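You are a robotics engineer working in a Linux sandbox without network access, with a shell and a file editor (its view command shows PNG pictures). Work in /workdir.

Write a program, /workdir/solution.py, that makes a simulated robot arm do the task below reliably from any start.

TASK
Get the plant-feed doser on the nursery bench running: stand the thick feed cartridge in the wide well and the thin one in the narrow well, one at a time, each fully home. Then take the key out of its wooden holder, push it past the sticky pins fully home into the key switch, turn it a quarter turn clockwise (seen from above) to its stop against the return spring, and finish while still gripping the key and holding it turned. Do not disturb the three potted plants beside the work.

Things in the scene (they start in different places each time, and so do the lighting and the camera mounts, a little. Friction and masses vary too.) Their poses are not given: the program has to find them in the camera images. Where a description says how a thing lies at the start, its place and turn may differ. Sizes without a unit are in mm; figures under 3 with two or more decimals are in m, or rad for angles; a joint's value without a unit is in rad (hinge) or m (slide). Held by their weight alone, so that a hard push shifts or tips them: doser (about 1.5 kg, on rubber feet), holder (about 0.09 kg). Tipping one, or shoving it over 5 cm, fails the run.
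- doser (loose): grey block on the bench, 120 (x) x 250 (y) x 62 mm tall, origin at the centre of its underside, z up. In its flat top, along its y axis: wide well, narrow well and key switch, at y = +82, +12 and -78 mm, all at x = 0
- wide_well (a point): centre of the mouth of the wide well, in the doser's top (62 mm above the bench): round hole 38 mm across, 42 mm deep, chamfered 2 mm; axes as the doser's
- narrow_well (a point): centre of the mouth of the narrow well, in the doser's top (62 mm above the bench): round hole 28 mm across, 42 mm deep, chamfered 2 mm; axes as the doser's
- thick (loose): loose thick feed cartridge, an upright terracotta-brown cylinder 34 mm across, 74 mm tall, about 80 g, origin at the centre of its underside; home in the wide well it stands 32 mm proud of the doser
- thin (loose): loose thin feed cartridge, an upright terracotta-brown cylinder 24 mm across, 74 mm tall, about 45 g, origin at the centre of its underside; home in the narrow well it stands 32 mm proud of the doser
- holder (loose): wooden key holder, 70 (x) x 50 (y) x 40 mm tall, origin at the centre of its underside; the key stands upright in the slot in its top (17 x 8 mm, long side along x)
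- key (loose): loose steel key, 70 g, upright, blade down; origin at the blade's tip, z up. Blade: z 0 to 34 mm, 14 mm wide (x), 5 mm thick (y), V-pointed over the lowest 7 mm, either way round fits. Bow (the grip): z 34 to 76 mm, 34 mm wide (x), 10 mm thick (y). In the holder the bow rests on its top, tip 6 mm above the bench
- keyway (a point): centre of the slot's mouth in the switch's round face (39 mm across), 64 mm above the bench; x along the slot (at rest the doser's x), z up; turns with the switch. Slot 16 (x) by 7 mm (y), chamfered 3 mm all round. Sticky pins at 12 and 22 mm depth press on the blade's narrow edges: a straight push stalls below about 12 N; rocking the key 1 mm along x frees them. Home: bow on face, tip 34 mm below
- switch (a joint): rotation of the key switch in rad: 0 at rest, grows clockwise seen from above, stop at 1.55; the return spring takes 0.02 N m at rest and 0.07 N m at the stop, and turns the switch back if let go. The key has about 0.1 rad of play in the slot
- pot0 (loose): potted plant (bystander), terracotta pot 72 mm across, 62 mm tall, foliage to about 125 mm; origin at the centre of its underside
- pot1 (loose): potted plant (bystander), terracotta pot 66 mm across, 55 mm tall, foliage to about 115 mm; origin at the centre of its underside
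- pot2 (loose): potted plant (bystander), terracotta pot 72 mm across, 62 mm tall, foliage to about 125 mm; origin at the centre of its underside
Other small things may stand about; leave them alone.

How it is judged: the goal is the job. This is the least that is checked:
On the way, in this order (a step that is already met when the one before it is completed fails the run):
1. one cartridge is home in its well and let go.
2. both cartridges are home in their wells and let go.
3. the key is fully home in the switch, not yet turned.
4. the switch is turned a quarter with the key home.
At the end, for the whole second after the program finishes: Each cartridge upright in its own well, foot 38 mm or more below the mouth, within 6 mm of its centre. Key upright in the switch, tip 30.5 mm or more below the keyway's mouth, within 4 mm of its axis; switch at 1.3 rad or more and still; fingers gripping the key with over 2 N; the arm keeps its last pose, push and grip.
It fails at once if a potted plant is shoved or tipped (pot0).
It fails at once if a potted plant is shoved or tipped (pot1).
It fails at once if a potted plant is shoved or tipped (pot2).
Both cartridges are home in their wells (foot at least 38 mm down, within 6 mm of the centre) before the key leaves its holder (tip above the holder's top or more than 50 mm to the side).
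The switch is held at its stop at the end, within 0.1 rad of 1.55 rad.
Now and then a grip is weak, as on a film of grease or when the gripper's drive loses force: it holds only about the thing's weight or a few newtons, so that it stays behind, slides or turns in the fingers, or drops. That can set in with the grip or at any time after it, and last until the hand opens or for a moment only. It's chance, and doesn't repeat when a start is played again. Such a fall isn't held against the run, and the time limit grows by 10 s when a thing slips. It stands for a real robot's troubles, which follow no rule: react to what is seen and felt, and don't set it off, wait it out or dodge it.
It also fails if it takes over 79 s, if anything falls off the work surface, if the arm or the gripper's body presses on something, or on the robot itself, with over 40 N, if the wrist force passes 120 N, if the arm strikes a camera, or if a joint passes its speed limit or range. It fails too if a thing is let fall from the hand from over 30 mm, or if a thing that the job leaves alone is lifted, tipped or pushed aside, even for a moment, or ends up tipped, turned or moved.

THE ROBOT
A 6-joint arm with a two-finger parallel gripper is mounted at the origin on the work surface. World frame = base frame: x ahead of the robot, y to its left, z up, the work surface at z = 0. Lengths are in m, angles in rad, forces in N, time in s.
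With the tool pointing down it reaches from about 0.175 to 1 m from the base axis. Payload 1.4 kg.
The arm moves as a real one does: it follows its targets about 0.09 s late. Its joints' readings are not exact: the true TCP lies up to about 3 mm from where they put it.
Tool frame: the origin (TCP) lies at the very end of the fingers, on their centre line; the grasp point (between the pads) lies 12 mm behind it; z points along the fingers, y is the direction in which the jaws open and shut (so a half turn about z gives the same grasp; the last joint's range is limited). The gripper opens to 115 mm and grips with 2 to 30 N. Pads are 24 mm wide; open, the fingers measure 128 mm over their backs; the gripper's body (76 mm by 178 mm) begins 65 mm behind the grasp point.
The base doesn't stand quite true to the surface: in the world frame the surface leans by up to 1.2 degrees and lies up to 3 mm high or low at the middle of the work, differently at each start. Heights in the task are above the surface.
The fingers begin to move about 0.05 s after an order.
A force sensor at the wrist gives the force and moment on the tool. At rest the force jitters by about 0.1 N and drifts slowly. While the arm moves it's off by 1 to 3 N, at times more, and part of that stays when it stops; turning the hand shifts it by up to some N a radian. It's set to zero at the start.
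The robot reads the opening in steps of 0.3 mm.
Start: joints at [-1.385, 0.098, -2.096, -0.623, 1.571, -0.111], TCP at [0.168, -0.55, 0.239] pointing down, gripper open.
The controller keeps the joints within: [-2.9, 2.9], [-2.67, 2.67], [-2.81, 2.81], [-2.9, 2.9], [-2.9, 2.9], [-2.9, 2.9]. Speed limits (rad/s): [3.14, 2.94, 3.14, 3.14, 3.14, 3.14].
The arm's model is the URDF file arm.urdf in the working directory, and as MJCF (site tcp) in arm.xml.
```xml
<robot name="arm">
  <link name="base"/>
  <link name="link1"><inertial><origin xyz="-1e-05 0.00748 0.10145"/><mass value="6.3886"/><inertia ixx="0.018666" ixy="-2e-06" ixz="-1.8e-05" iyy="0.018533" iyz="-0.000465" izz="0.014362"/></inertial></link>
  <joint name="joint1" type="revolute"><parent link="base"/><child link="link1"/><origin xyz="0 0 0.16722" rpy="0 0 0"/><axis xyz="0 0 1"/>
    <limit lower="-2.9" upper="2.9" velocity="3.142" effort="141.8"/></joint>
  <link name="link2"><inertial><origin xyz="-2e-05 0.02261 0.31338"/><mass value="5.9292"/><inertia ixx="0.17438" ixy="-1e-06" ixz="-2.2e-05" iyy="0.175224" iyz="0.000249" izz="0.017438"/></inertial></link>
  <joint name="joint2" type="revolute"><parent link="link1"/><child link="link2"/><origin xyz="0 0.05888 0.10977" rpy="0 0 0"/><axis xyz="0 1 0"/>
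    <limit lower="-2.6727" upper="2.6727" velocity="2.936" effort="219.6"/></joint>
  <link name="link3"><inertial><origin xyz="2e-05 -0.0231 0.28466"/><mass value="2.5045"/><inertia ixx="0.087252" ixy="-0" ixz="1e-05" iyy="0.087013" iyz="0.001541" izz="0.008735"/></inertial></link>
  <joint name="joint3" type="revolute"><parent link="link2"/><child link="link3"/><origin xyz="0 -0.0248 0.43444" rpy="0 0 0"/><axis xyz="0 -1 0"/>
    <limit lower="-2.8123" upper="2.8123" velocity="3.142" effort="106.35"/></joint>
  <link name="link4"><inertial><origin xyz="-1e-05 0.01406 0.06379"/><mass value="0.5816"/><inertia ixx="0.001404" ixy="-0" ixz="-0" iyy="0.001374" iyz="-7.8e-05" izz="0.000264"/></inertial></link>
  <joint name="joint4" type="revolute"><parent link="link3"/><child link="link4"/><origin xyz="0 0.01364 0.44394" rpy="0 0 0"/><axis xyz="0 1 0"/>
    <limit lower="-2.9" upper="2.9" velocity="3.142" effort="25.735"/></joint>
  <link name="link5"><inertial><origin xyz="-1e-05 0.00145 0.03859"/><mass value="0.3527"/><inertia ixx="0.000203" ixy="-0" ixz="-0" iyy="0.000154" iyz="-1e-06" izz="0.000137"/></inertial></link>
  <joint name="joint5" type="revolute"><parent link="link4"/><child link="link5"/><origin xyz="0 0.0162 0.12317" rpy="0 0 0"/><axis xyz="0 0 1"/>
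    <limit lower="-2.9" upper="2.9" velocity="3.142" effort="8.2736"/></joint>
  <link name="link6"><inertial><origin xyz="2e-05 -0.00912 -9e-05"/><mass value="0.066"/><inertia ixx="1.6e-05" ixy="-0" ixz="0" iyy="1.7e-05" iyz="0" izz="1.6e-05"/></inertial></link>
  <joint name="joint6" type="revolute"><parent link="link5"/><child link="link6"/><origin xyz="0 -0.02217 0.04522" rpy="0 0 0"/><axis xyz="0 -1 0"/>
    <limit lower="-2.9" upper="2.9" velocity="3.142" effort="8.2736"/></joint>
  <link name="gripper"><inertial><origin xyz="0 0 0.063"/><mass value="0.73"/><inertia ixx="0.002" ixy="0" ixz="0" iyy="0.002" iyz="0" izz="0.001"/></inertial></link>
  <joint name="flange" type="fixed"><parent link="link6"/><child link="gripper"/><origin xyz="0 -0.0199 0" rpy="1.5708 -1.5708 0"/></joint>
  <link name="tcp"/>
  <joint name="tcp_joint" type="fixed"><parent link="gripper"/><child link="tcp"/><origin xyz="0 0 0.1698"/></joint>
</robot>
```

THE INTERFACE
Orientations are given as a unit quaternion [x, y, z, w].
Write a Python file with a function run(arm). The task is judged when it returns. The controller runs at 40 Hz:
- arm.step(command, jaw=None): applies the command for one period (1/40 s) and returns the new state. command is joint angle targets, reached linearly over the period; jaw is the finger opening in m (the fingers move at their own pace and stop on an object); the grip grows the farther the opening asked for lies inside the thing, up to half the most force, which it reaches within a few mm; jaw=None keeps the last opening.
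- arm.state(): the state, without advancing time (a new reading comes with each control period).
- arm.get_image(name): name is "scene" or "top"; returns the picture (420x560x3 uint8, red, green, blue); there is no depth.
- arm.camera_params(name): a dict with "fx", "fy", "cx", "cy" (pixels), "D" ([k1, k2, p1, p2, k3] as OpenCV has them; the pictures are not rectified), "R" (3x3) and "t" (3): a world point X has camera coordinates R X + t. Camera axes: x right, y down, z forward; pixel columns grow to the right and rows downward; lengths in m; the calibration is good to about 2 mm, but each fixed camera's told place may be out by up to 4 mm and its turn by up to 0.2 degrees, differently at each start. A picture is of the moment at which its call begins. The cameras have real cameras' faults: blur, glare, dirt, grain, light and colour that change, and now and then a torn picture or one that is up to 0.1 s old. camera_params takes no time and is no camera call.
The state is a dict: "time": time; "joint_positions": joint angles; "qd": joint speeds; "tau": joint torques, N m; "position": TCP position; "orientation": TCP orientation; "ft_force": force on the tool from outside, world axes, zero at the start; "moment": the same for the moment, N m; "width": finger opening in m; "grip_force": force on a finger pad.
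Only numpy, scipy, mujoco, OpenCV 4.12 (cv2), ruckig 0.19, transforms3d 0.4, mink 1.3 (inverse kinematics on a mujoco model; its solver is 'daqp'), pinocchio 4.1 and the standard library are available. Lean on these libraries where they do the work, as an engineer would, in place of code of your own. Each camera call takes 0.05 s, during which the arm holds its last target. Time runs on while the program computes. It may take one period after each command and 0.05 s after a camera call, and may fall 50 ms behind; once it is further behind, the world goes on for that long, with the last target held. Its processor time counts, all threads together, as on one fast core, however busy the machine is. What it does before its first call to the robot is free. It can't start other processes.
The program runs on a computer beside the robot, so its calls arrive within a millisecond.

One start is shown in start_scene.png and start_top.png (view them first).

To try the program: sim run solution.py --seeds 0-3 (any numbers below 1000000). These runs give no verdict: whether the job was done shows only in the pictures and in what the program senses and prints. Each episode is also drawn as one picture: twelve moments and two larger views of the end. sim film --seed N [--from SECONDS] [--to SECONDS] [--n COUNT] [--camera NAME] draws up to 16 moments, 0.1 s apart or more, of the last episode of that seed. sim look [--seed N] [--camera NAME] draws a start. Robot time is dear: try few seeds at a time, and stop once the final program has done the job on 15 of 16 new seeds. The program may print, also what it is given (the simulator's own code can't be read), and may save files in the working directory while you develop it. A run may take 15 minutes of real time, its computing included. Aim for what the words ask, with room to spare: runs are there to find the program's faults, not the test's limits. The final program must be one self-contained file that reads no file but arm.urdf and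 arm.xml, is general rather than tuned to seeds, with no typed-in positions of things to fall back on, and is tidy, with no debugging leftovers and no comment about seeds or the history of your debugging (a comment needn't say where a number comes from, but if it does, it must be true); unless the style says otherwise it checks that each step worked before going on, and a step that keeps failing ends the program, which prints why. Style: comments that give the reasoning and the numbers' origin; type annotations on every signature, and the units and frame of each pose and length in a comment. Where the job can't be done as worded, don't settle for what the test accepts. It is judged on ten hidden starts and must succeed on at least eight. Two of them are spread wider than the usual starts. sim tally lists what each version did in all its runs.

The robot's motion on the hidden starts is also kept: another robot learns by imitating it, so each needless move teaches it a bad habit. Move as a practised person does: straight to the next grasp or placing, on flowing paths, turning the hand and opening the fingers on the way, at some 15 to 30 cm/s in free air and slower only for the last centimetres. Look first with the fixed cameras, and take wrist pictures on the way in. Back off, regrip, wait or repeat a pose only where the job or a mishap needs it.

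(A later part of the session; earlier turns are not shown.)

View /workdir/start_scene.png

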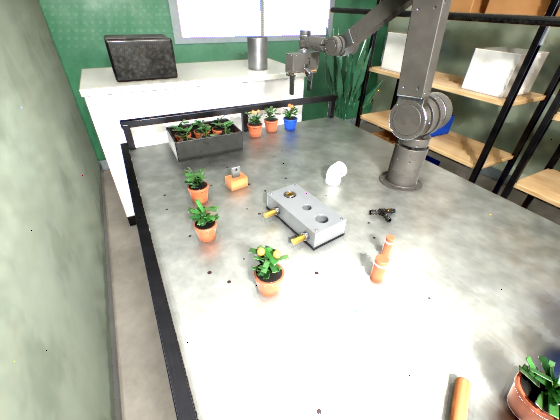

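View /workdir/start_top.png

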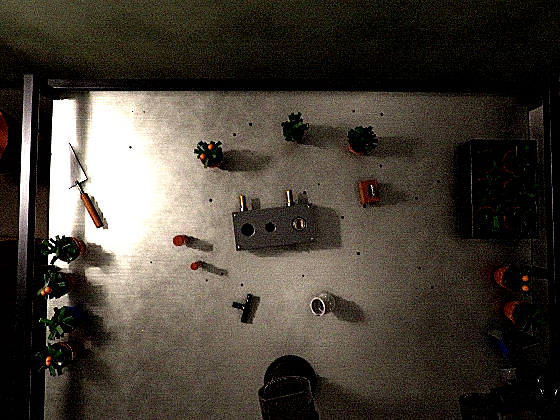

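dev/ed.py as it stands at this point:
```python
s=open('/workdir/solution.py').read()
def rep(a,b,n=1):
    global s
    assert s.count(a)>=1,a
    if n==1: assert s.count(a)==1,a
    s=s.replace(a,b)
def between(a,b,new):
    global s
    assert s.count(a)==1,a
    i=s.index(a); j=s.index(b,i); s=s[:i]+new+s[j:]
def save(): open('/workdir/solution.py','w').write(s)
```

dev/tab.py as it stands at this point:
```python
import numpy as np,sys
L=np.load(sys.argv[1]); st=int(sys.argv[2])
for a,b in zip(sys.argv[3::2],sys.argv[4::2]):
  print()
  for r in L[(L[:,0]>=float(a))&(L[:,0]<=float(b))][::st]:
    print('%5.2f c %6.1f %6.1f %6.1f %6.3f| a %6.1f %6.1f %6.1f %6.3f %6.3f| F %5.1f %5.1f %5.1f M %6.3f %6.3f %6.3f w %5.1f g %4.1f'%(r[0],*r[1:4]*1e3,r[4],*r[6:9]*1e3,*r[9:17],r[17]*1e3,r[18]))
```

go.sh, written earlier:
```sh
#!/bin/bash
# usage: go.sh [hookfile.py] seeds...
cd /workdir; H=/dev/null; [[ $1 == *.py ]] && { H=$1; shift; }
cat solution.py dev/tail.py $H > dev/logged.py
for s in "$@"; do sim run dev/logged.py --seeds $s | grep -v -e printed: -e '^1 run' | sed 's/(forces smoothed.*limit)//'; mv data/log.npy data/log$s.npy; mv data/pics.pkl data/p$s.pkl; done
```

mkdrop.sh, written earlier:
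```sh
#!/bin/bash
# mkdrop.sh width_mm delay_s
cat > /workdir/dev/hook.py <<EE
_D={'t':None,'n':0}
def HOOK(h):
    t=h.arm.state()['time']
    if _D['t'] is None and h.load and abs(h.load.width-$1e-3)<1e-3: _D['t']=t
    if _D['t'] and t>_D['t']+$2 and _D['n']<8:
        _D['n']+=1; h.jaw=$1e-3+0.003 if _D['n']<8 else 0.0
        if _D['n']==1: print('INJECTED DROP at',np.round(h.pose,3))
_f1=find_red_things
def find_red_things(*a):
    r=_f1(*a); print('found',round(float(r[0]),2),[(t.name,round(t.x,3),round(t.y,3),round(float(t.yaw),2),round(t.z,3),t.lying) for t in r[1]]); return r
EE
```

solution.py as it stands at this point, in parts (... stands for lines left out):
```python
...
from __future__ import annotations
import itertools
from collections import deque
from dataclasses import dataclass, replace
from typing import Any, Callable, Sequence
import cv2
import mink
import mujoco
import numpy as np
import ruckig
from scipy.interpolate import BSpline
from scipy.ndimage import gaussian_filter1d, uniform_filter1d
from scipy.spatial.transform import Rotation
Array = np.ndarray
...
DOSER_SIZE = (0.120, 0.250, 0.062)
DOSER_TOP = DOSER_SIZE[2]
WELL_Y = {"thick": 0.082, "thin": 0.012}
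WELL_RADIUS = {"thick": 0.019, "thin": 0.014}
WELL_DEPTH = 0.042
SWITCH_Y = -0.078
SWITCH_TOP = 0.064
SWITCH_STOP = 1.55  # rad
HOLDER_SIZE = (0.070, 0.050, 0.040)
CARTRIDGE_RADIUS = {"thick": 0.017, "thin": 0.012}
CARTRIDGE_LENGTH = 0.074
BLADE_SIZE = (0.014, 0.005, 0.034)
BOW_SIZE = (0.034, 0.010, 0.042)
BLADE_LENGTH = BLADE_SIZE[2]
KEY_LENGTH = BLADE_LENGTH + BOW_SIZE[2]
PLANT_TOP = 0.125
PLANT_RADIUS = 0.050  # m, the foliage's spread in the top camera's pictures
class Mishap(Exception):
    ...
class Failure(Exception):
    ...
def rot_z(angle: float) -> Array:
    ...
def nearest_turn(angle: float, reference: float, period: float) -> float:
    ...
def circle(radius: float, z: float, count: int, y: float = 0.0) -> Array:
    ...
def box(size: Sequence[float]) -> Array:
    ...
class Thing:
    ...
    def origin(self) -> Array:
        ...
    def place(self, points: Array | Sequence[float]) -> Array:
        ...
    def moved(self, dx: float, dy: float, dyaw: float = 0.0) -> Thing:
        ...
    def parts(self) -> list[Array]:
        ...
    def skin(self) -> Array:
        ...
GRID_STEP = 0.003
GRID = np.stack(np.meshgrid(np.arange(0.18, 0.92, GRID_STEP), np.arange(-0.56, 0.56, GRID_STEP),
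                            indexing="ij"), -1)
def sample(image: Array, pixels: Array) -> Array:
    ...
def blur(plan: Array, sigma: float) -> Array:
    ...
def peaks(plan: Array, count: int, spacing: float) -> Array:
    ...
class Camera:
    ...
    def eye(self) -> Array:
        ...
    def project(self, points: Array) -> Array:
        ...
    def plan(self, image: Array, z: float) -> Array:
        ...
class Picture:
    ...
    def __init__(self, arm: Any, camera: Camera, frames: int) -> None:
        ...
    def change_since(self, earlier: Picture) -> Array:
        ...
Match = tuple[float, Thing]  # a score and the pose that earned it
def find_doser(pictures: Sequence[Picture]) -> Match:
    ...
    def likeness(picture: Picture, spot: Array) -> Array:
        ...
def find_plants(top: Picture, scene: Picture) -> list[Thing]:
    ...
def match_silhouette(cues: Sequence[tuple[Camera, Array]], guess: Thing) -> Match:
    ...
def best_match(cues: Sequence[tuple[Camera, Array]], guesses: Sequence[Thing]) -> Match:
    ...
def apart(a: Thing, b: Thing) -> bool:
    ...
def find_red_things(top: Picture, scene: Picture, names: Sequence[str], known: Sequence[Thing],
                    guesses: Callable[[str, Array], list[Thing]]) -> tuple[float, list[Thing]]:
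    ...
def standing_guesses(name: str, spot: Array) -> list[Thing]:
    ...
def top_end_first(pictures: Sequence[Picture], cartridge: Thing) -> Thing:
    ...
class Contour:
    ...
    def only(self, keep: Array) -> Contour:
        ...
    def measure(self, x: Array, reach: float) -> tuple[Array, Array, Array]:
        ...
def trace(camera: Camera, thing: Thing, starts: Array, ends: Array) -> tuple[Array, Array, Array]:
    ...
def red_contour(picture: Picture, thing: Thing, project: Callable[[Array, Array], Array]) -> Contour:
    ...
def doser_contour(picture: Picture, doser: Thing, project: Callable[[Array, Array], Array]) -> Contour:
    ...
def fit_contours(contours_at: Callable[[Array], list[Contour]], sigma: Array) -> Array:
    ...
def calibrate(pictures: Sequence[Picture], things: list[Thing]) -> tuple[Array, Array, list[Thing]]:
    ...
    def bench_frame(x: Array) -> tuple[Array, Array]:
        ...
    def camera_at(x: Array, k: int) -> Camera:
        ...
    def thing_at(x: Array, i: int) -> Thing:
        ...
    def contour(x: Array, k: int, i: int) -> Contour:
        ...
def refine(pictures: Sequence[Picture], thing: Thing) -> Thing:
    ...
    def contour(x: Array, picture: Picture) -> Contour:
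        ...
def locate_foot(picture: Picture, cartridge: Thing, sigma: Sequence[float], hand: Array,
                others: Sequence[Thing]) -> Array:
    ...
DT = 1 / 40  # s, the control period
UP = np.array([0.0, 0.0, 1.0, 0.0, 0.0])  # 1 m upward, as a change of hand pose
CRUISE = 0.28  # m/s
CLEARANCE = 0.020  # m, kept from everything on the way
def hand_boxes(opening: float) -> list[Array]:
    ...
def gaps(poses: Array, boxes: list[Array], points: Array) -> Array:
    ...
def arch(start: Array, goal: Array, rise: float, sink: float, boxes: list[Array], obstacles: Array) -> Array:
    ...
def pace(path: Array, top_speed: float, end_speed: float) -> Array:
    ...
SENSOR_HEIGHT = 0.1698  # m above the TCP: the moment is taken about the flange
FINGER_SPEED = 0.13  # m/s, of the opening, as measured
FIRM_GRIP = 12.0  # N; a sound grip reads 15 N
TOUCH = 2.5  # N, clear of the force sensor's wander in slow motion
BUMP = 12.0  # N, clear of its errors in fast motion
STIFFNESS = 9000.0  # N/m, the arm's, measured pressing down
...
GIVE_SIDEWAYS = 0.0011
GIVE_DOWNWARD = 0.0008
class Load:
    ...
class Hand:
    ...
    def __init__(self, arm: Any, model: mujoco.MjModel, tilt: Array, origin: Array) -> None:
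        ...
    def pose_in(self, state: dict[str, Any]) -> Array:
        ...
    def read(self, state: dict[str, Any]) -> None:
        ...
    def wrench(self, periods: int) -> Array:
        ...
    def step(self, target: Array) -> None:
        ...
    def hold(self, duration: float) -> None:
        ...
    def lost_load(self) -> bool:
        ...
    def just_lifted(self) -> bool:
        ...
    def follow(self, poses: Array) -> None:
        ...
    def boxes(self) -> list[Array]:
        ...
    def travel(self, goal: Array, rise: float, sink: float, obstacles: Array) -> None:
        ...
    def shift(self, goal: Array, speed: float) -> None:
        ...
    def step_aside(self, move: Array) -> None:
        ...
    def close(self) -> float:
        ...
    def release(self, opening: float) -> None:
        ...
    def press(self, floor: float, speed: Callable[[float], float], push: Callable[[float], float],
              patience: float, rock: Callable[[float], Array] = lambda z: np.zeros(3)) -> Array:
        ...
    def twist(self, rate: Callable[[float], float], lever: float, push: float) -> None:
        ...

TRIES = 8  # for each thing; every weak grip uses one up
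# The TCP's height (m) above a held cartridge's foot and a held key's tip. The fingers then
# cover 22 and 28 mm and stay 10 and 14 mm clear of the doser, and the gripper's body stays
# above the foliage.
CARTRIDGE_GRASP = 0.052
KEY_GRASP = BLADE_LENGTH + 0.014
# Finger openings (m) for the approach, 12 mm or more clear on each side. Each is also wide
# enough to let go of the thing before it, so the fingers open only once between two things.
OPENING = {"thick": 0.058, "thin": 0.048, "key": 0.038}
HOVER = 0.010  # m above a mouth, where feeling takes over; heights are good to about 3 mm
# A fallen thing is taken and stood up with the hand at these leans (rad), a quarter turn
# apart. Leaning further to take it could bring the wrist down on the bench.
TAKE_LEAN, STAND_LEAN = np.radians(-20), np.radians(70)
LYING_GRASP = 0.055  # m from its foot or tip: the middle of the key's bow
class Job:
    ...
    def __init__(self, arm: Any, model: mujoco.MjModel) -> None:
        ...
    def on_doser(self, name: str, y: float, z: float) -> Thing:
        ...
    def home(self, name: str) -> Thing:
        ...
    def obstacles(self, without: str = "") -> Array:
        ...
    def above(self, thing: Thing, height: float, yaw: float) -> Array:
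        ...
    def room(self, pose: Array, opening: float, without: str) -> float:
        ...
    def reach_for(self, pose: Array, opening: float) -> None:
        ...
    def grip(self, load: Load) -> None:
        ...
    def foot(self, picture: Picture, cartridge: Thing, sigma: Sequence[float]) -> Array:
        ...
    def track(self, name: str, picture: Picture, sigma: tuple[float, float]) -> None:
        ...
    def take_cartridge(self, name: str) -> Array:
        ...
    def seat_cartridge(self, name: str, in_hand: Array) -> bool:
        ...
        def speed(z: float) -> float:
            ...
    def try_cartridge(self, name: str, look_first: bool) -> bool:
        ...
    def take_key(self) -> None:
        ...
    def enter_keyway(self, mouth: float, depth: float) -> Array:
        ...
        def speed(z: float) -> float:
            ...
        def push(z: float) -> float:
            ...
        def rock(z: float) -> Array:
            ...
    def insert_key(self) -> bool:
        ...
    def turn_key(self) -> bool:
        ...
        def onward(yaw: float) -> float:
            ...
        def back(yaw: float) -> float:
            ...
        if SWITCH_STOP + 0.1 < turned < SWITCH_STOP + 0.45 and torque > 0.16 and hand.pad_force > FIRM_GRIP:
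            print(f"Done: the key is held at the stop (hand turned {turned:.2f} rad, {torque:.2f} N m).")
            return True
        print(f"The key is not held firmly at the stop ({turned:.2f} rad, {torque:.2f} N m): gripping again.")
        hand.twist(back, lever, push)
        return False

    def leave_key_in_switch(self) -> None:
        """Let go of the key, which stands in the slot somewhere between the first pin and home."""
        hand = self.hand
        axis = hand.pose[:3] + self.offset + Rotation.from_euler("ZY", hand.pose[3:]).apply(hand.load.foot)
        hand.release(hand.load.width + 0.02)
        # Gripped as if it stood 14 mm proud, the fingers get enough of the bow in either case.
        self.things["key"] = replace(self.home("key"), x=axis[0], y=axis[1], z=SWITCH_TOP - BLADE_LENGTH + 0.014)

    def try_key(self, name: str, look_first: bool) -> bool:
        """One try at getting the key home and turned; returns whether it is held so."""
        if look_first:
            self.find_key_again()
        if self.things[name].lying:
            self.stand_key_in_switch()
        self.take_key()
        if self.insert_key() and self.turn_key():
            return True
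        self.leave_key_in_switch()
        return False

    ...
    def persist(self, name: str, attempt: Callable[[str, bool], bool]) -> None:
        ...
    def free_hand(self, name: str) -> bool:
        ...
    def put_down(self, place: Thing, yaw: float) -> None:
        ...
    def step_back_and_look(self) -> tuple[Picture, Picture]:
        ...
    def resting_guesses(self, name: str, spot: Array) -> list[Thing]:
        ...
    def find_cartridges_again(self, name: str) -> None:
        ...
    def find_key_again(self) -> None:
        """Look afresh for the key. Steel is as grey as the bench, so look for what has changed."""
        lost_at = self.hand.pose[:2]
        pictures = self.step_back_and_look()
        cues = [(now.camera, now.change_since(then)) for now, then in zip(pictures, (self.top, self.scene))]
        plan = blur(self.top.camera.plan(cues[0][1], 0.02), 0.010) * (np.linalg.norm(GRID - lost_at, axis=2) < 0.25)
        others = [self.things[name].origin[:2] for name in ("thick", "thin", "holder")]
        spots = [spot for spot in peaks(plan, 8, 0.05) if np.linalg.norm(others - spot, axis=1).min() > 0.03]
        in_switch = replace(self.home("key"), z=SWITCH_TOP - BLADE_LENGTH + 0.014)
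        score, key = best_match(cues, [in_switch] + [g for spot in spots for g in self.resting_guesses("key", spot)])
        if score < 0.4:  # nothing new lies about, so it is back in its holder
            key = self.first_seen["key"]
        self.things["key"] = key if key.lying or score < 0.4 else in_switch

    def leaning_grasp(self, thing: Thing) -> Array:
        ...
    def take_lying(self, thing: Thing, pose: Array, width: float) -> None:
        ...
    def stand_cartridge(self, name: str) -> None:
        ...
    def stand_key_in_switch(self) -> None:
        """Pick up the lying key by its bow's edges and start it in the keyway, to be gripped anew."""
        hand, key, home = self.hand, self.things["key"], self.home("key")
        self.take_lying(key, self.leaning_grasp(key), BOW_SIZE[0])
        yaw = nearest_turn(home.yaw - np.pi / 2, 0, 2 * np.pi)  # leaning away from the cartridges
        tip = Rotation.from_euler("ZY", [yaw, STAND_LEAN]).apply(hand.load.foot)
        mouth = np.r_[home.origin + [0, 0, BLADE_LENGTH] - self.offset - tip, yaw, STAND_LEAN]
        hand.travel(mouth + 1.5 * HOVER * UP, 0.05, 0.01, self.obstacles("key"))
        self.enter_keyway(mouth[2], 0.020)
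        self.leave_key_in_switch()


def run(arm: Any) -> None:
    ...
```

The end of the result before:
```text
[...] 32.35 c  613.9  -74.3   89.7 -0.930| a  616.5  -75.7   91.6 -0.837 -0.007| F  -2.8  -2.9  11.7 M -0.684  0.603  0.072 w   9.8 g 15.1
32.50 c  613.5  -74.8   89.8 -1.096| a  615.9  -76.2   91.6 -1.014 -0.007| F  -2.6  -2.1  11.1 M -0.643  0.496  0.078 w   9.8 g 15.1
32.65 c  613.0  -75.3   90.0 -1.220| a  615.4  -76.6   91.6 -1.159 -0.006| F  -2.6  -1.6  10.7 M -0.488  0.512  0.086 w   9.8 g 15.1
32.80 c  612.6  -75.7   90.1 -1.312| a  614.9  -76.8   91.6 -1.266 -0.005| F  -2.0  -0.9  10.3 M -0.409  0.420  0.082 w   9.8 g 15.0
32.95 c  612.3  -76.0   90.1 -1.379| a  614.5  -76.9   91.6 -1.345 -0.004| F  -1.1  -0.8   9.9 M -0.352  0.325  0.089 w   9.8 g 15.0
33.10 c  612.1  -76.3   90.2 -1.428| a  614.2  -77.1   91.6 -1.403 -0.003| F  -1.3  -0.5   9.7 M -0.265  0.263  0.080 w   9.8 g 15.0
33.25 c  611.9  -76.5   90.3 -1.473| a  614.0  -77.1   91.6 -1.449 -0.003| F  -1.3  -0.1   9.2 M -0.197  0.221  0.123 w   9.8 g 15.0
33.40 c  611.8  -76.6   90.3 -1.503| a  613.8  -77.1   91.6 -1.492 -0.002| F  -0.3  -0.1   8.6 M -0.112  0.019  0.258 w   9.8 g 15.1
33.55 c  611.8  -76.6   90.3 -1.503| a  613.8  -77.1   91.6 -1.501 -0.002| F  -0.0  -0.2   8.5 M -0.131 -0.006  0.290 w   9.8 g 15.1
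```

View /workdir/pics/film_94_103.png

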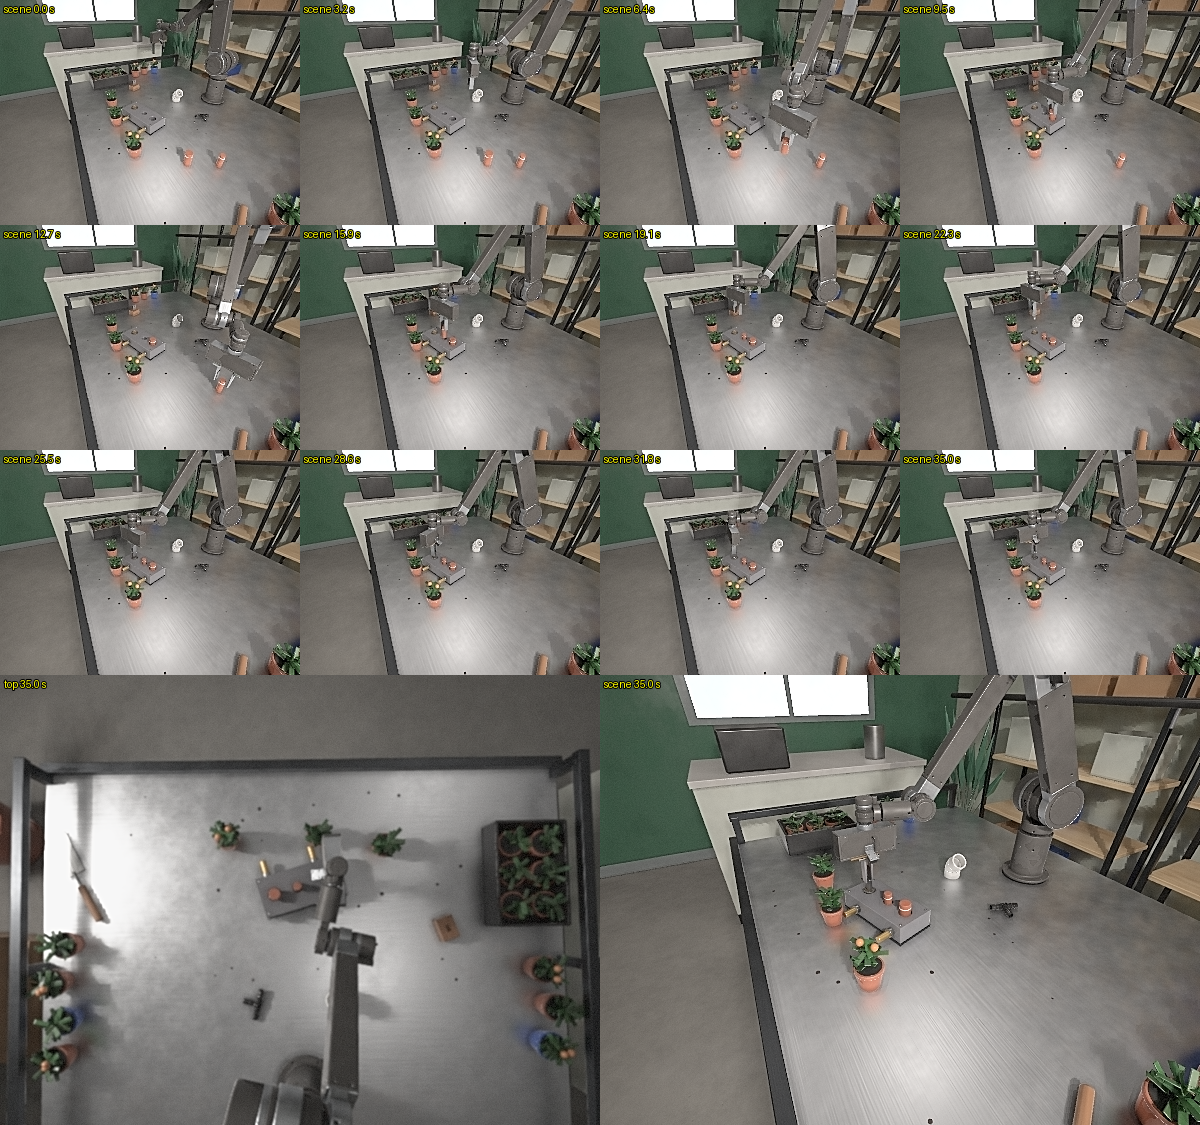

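```bash
cd /workdir && cat > /tmp/e3.py <<'EOF'
import sys; sys.path.insert(0,'dev')
from ed import rep, between, save
between('    def leave_key_in_switch','    def try_key','''    def leave_key_in_switch(self, proud: float) -> None:
        """Let go of the key, which stands in the slot about `proud` (m) short of home."""
        hand, home = self.hand, self.home("key")
        axis = hand.pose[:3] + self.offset + Rotation.from_euler("ZY", hand.pose[3:]).apply(hand.load.foot)
        hand.release(max(OPENING["key"], hand.load.width + 0.02))
        self.things["key"] = replace(home, x=axis[0], y=axis[1], z=home.z + proud)

''')
rep('''        if self.insert_key() and self.turn_key():
            return True
        self.leave_key_in_switch()
''','''        home = self.insert_key()
        if home and self.turn_key():
            return True
        self.leave_key_in_switch(0.0 if home else KEY_PROUD)
''')
rep('''        self.enter_keyway(mouth[2], 0.020)
        self.leave_key_in_switch()''','''        self.enter_keyway(mouth[2], BLADE_LENGTH - KEY_PROUD)
        self.leave_key_in_switch(KEY_PROUD)''')
rep('z=SWITCH_TOP - BLADE_LENGTH + 0.014)\n        score','z=SWITCH_TOP - BLADE_LENGTH + KEY_PROUD)\n        score')
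rep('''# Finger openings''','''# A key left in the slot stands between home and the first pin, 22 mm higher. Gripped as if it
# stood this far (m) short of home, the fingers get enough of the bow in either case.
KEY_PROUD = 0.014
# Finger openings''')
save()
EOF
python /tmp/e3.py; dev/mkdrop.sh 24 1.75; dev/go.sh dev/hook.py 104; dev/mkdrop.sh 10 1.55;  dev/go.sh dev/hook.py 105
```

```text
seed 104: ran (64.52 s, 1.02 s of it while the program computed)
  peaks : {'wrist_N': 13.63, 'joint_speed': 0.4}
    [0.78] found 0.84 [('thick', 0.501, 0.334, 0.0, 0.0, False), ('thin', 0.396, 0.301, 0.0, 0.0, False), ('holder', 0.468, -0.239, -0.1, 0.0, False)]
    [9.46] press z 70.8 dxy [-0.1 -0. ] F [-2.8 -0.5 10.1] maxlat 3.1 maxFz 9.5
    [14.06] INJECTED DROP at [ 0.607  0.018  0.166 -0.305 -0.007]
    [14.56] Trouble with the thin cartridge: it slipped out of the fingers.
    [17.35] found 0.82 [('thin', 0.657, -0.053, 2.09, 0.062, True)]
    [20.65] press z 67.8 dxy [0. 0.] F [0.1 0.1 0.5] maxlat 0.4 maxFz 0.3
    [24.52] press z 6.5 dxy [-0.3 -0.1] F [-3.9 -1.3 15.3] maxlat 4.2 maxFz 14.7
    [27.52] found 0.93 [('thin', 0.393, 0.304, 2.09, 0.0, True)]
    [30.77] press z 5.8 dxy [0. 0.] F [-0.2  0.3  0.8] maxlat 0.4 maxFz 0.5
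    [31.07] Trouble with the thin cartridge: the fingers closed to 52 mm, not 24 mm.
    [33.92] found 0.93 [('thin', 0.393, 0.304, 2.09, 0.0, True)]
    [37.19] press z 5.8 dxy [0. 0.] F [0.2 0.2 0.4] maxlat 0.4 maxFz 0.4
    [37.49] Trouble with the thin cartridge: the fingers closed to 52 mm, not 24 mm.
    [40.35] found 0.93 [('thin', 0.393, 0.304, 2.09, 0.0, True)]
    [43.62] press z 5.8 dxy [0. 0.] F [0.  0.  0.3] maxlat 0.5 maxFz 0.5
    [43.92] Trouble with the thin cartridge: the fingers closed to 52 mm, not 24 mm.
    [46.77] found 0.93 [('thin', 0.393, 0.304, 2.09, 0.0, True)]
    [50.02] press z 5.8 dxy [0. 0.] F [-0.1 -0.2  0.4] maxlat 0.5 maxFz 0.5
    [50.33] Trouble with the thin cartridge: the fingers closed to 52 mm, not 24 mm.
    [53.17] found 0.93 [('thin', 0.393, 0.304, 2.09, 0.0, True)]
    [56.42] press z 5.8 dxy [0. 0.] F [0.2 0.2 0.7] maxlat 0.4 maxFz 0.6
    [56.73] Trouble with the thin cartridge: the fingers closed to 52 mm, not 24 mm.
    [59.58] found 0.93 [('thin', 0.393, 0.304, 2.09, 0.0, True)]
    [62.83] press z 5.8 dxy [0. 0.] F [ 0.3 -0.   0.6] maxlat 0.6 maxFz 0.5
    [63.13] Trouble with the thin cartridge: the fingers closed to 52 mm, not 24 mm.
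    [63.13] Stopped: the thin cartridge is not in place after 8 tries.
seed 104 drawn, picture: /workdir/pics/film_95_104.png
seed 105: ran (23.52 s, 0.52 s of it while the program computed)
  peaks : {'wrist_N': 13.06, 'joint_speed': 0.37}
    [0.78] found 0.83 [('thick', 0.576, 0.223, 0.0, 0.0, False), ('thin', 0.327, 0.379, 0.0, 0.0, False), ('holder', 0.522, -0.329, 0.31, 0.0, False)]
    [8.62] press z 73.8 dxy [-0.1  0. ] F [-2.3 -0.2 11.3] maxlat 3.0 maxFz 12.0
    [15.52] press z 73.7 dxy [-0.1  0. ] F [-2.9  1.  13.6] maxlat 3.5 maxFz 14.5
    [19.74] INJECTED DROP at [ 0.489 -0.092  0.143  0.007 -0.008]
    [20.04] Trouble with the key: it slipped out of the fingers.
    [22.22] Stopped: there is no room for the hand round what has fallen (key).
seed 105 drawn, picture: /workdir/pics/film_96_105.png
```

View /workdir/pics/film_95_104.png

View /workdir/pics/film_96_105.png

```bash
cd /workdir && python dev/tab.py data/log104.npy 5 23.8 24.9 29.5 31.4
```

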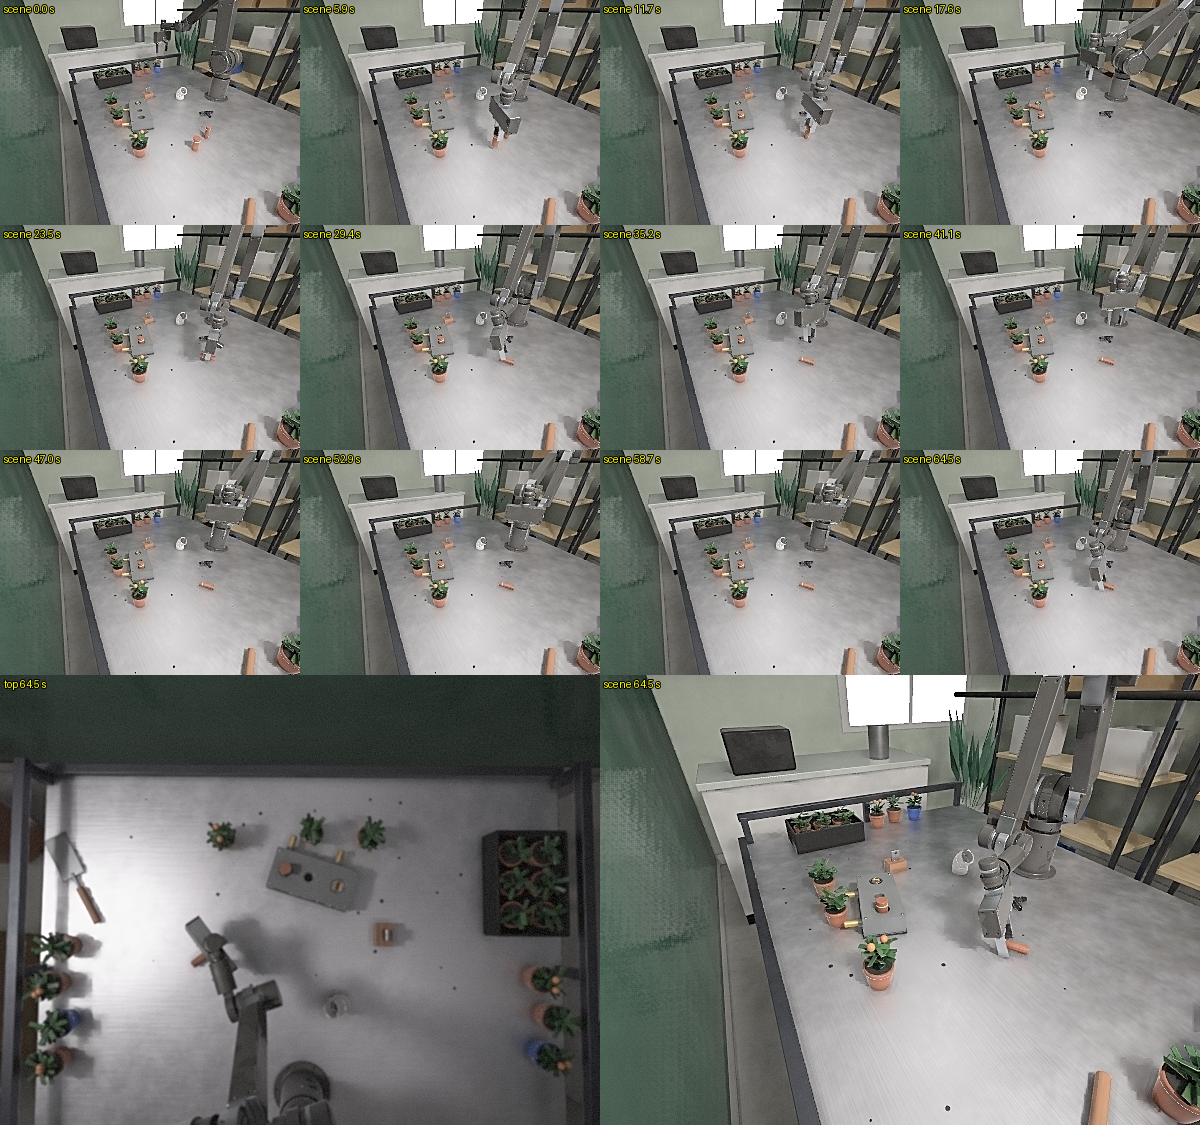

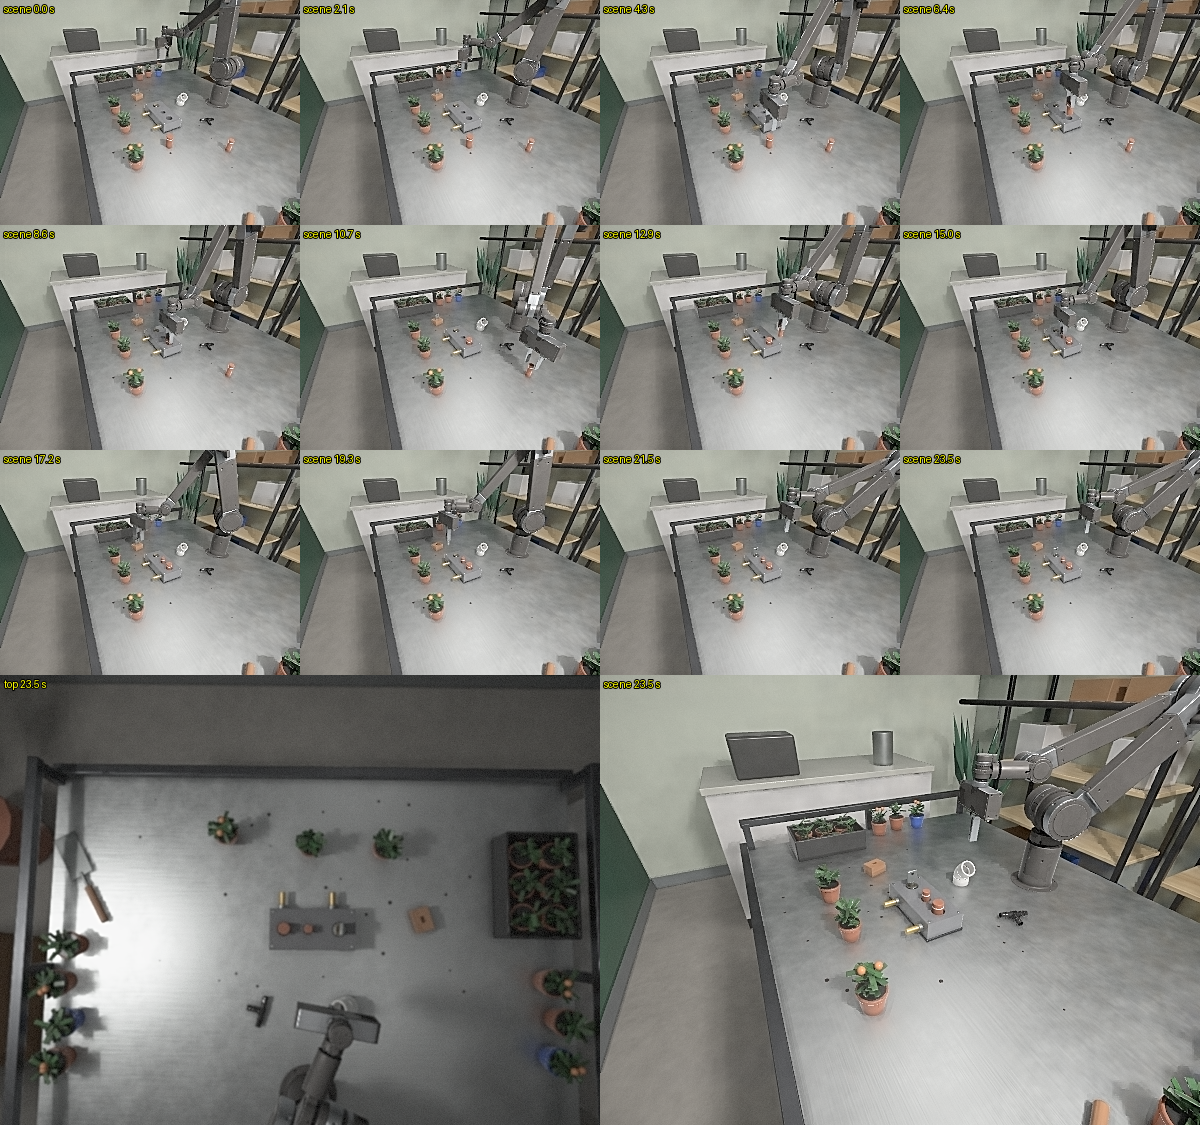

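```text

23.80 c  394.9  299.7   17.7 -0.920| a  394.3  299.8   19.1 -0.919  0.000| F   0.1   0.2  -0.2 M -0.006 -0.014  0.002 w  23.7 g 15.0
23.93 c  394.9  299.7   15.2 -0.920| a  395.3  300.1   18.2 -0.919 -0.000| F  -0.1   0.1   0.0 M -0.003 -0.010 -0.004 w  23.7 g 15.0
24.05 c  394.9  299.7   12.7 -0.920| a  395.2  299.8   15.0 -0.920 -0.000| F  -0.0   0.1  -0.2 M -0.000 -0.003 -0.006 w  23.7 g 15.0
24.18 c  394.9  299.7   10.2 -0.920| a  394.9  299.6   11.9 -0.920  0.000| F  -0.1   0.1  -0.4 M -0.008 -0.017  0.001 w  23.7 g 15.0
24.30 c  394.9  299.7    7.7 -0.920| a  394.9  299.6    9.3 -0.920  0.000| F  -0.2   0.0  -0.2 M -0.012 -0.009  0.005 w  23.7 g 15.0
24.43 c  394.9  299.7    5.2 -0.920| a  395.0  299.6    6.8 -0.920  0.000| F   0.2   0.4  -0.4 M -0.009 -0.014  0.001 w  23.7 g 15.0
24.55 c  394.6  299.6    5.9 -0.920| a  396.3  300.4    6.5 -0.920 -0.001| F  -2.7  -1.0  11.5 M -0.231  0.525 -0.001 w  23.7 g 15.0
24.68 c  394.6  299.6    6.6 -0.920| a  395.4  299.9    5.8 -0.920 -0.000| F   0.1   0.1  -0.0 M -0.013  0.001  0.001 w  33.5 g  0.0
24.80 c  394.6  299.6   15.2 -0.920| a  394.4  299.3    6.9 -0.920  0.000| F   0.1   0.1  -0.5 M -0.002 -0.012 -0.008 w  46.6 g  0.0

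29.50 c  404.5  286.5   22.1  2.225| a  405.9  285.9   28.2  2.221 -0.348| F  -1.1   0.1  -0.1 M -0.138 -0.134 -0.008 w  51.9 g  0.0
29.62 c  404.5  286.5   17.0  2.225| a  404.3  285.5   17.7  2.222 -0.350| F  -0.2   0.1  -0.3 M -0.149 -0.116  0.004 w  51.9 g  0.0
29.75 c  404.5  286.5   15.2  2.225| a  404.4  285.9   15.6  2.224 -0.349| F  -0.6  -0.0  -0.1 M -0.144 -0.113 -0.007 w  51.9 g  0.0
29.88 c  404.5  286.5   14.0  2.225| a  405.1  286.5   16.0  2.226 -0.348| F  -0.8  -0.2   0.2 M -0.130 -0.112 -0.004 w  51.9 g  0.0
30.00 c  404.5  286.5   12.7  2.225| a  405.1  286.7   14.8  2.226 -0.348| F  -0.4   0.1   0.2 M -0.129 -0.115 -0.007 w  51.9 g  0.0
30.12 c  404.5  286.5   11.5  2.225| a  404.7  286.5   12.8  2.225 -0.349| F  -0.7   0.1  -0.0 M -0.131 -0.106 -0.001 w  51.9 g  0.0
30.25 c  404.5  286.5   10.2  2.225| a  404.5  286.5   11.1  2.225 -0.349| F  -0.7  -0.1   0.2 M -0.140 -0.109  0.002 w  51.9 g  0.0
30.38 c  404.5  286.5    9.0  2.225| a  404.5  286.5    9.8  2.225 -0.349| F  -0.4   0.3   0.3 M -0.132 -0.113 -0.001 w  51.9 g  0.0
30.50 c  404.5  286.5    7.7  2.225| a  404.5  286.5    8.5  2.225 -0.349| F  -0.6   0.1   0.1 M -0.135 -0.119 -0.002 w  51.9 g  0.0
30.62 c  404.5  286.5    6.5  2.225| a  404.5  286.5    7.3  2.225 -0.349| F  -0.6   0.2   0.1 M -0.136 -0.102  0.011 w  51.9 g  0.0
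30.75 c  404.5  286.5    5.2  2.225| a  404.5  286.5    6.0  2.225 -0.349| F  -0.6   0.1   0.3 M -0.129 -0.124 -0.003 w  51.9 g  0.0
30.88 c  404.5  286.5    5.0  2.225| a  404.6  286.6    5.2  2.225 -0.349| F  -4.4  -3.4   9.4 M -0.315  0.834  0.276 w  51.9 g  4.7
31.00 c  404.5  286.5    5.0  2.225| a  404.8  286.7    5.2  2.225 -0.349| F  -1.1  -1.3   6.9 M  0.053  0.131  0.010 w  50.8 g  3.6
31.12 c  404.5  286.5    6.3  2.225| a  405.1  286.8    5.4  2.226 -0.349| F  -0.7  -0.1   2.7 M -0.028 -0.029 -0.007 w  64.4 g  1.3
31.25 c  404.5  286.4   15.5  2.225| a  403.9  286.2    6.9  2.224 -0.350| F  -0.9   0.0  -1.0 M -0.151 -0.105 -0.003 w  71.3 g  0.0
31.38 c  402.9  285.3   33.5  2.210| a  403.2  286.0   19.1  2.219 -0.350| F  -1.1   0.4  -1.0 M -0.144 -0.122 -0.005 w  71.8 g  0.0
```

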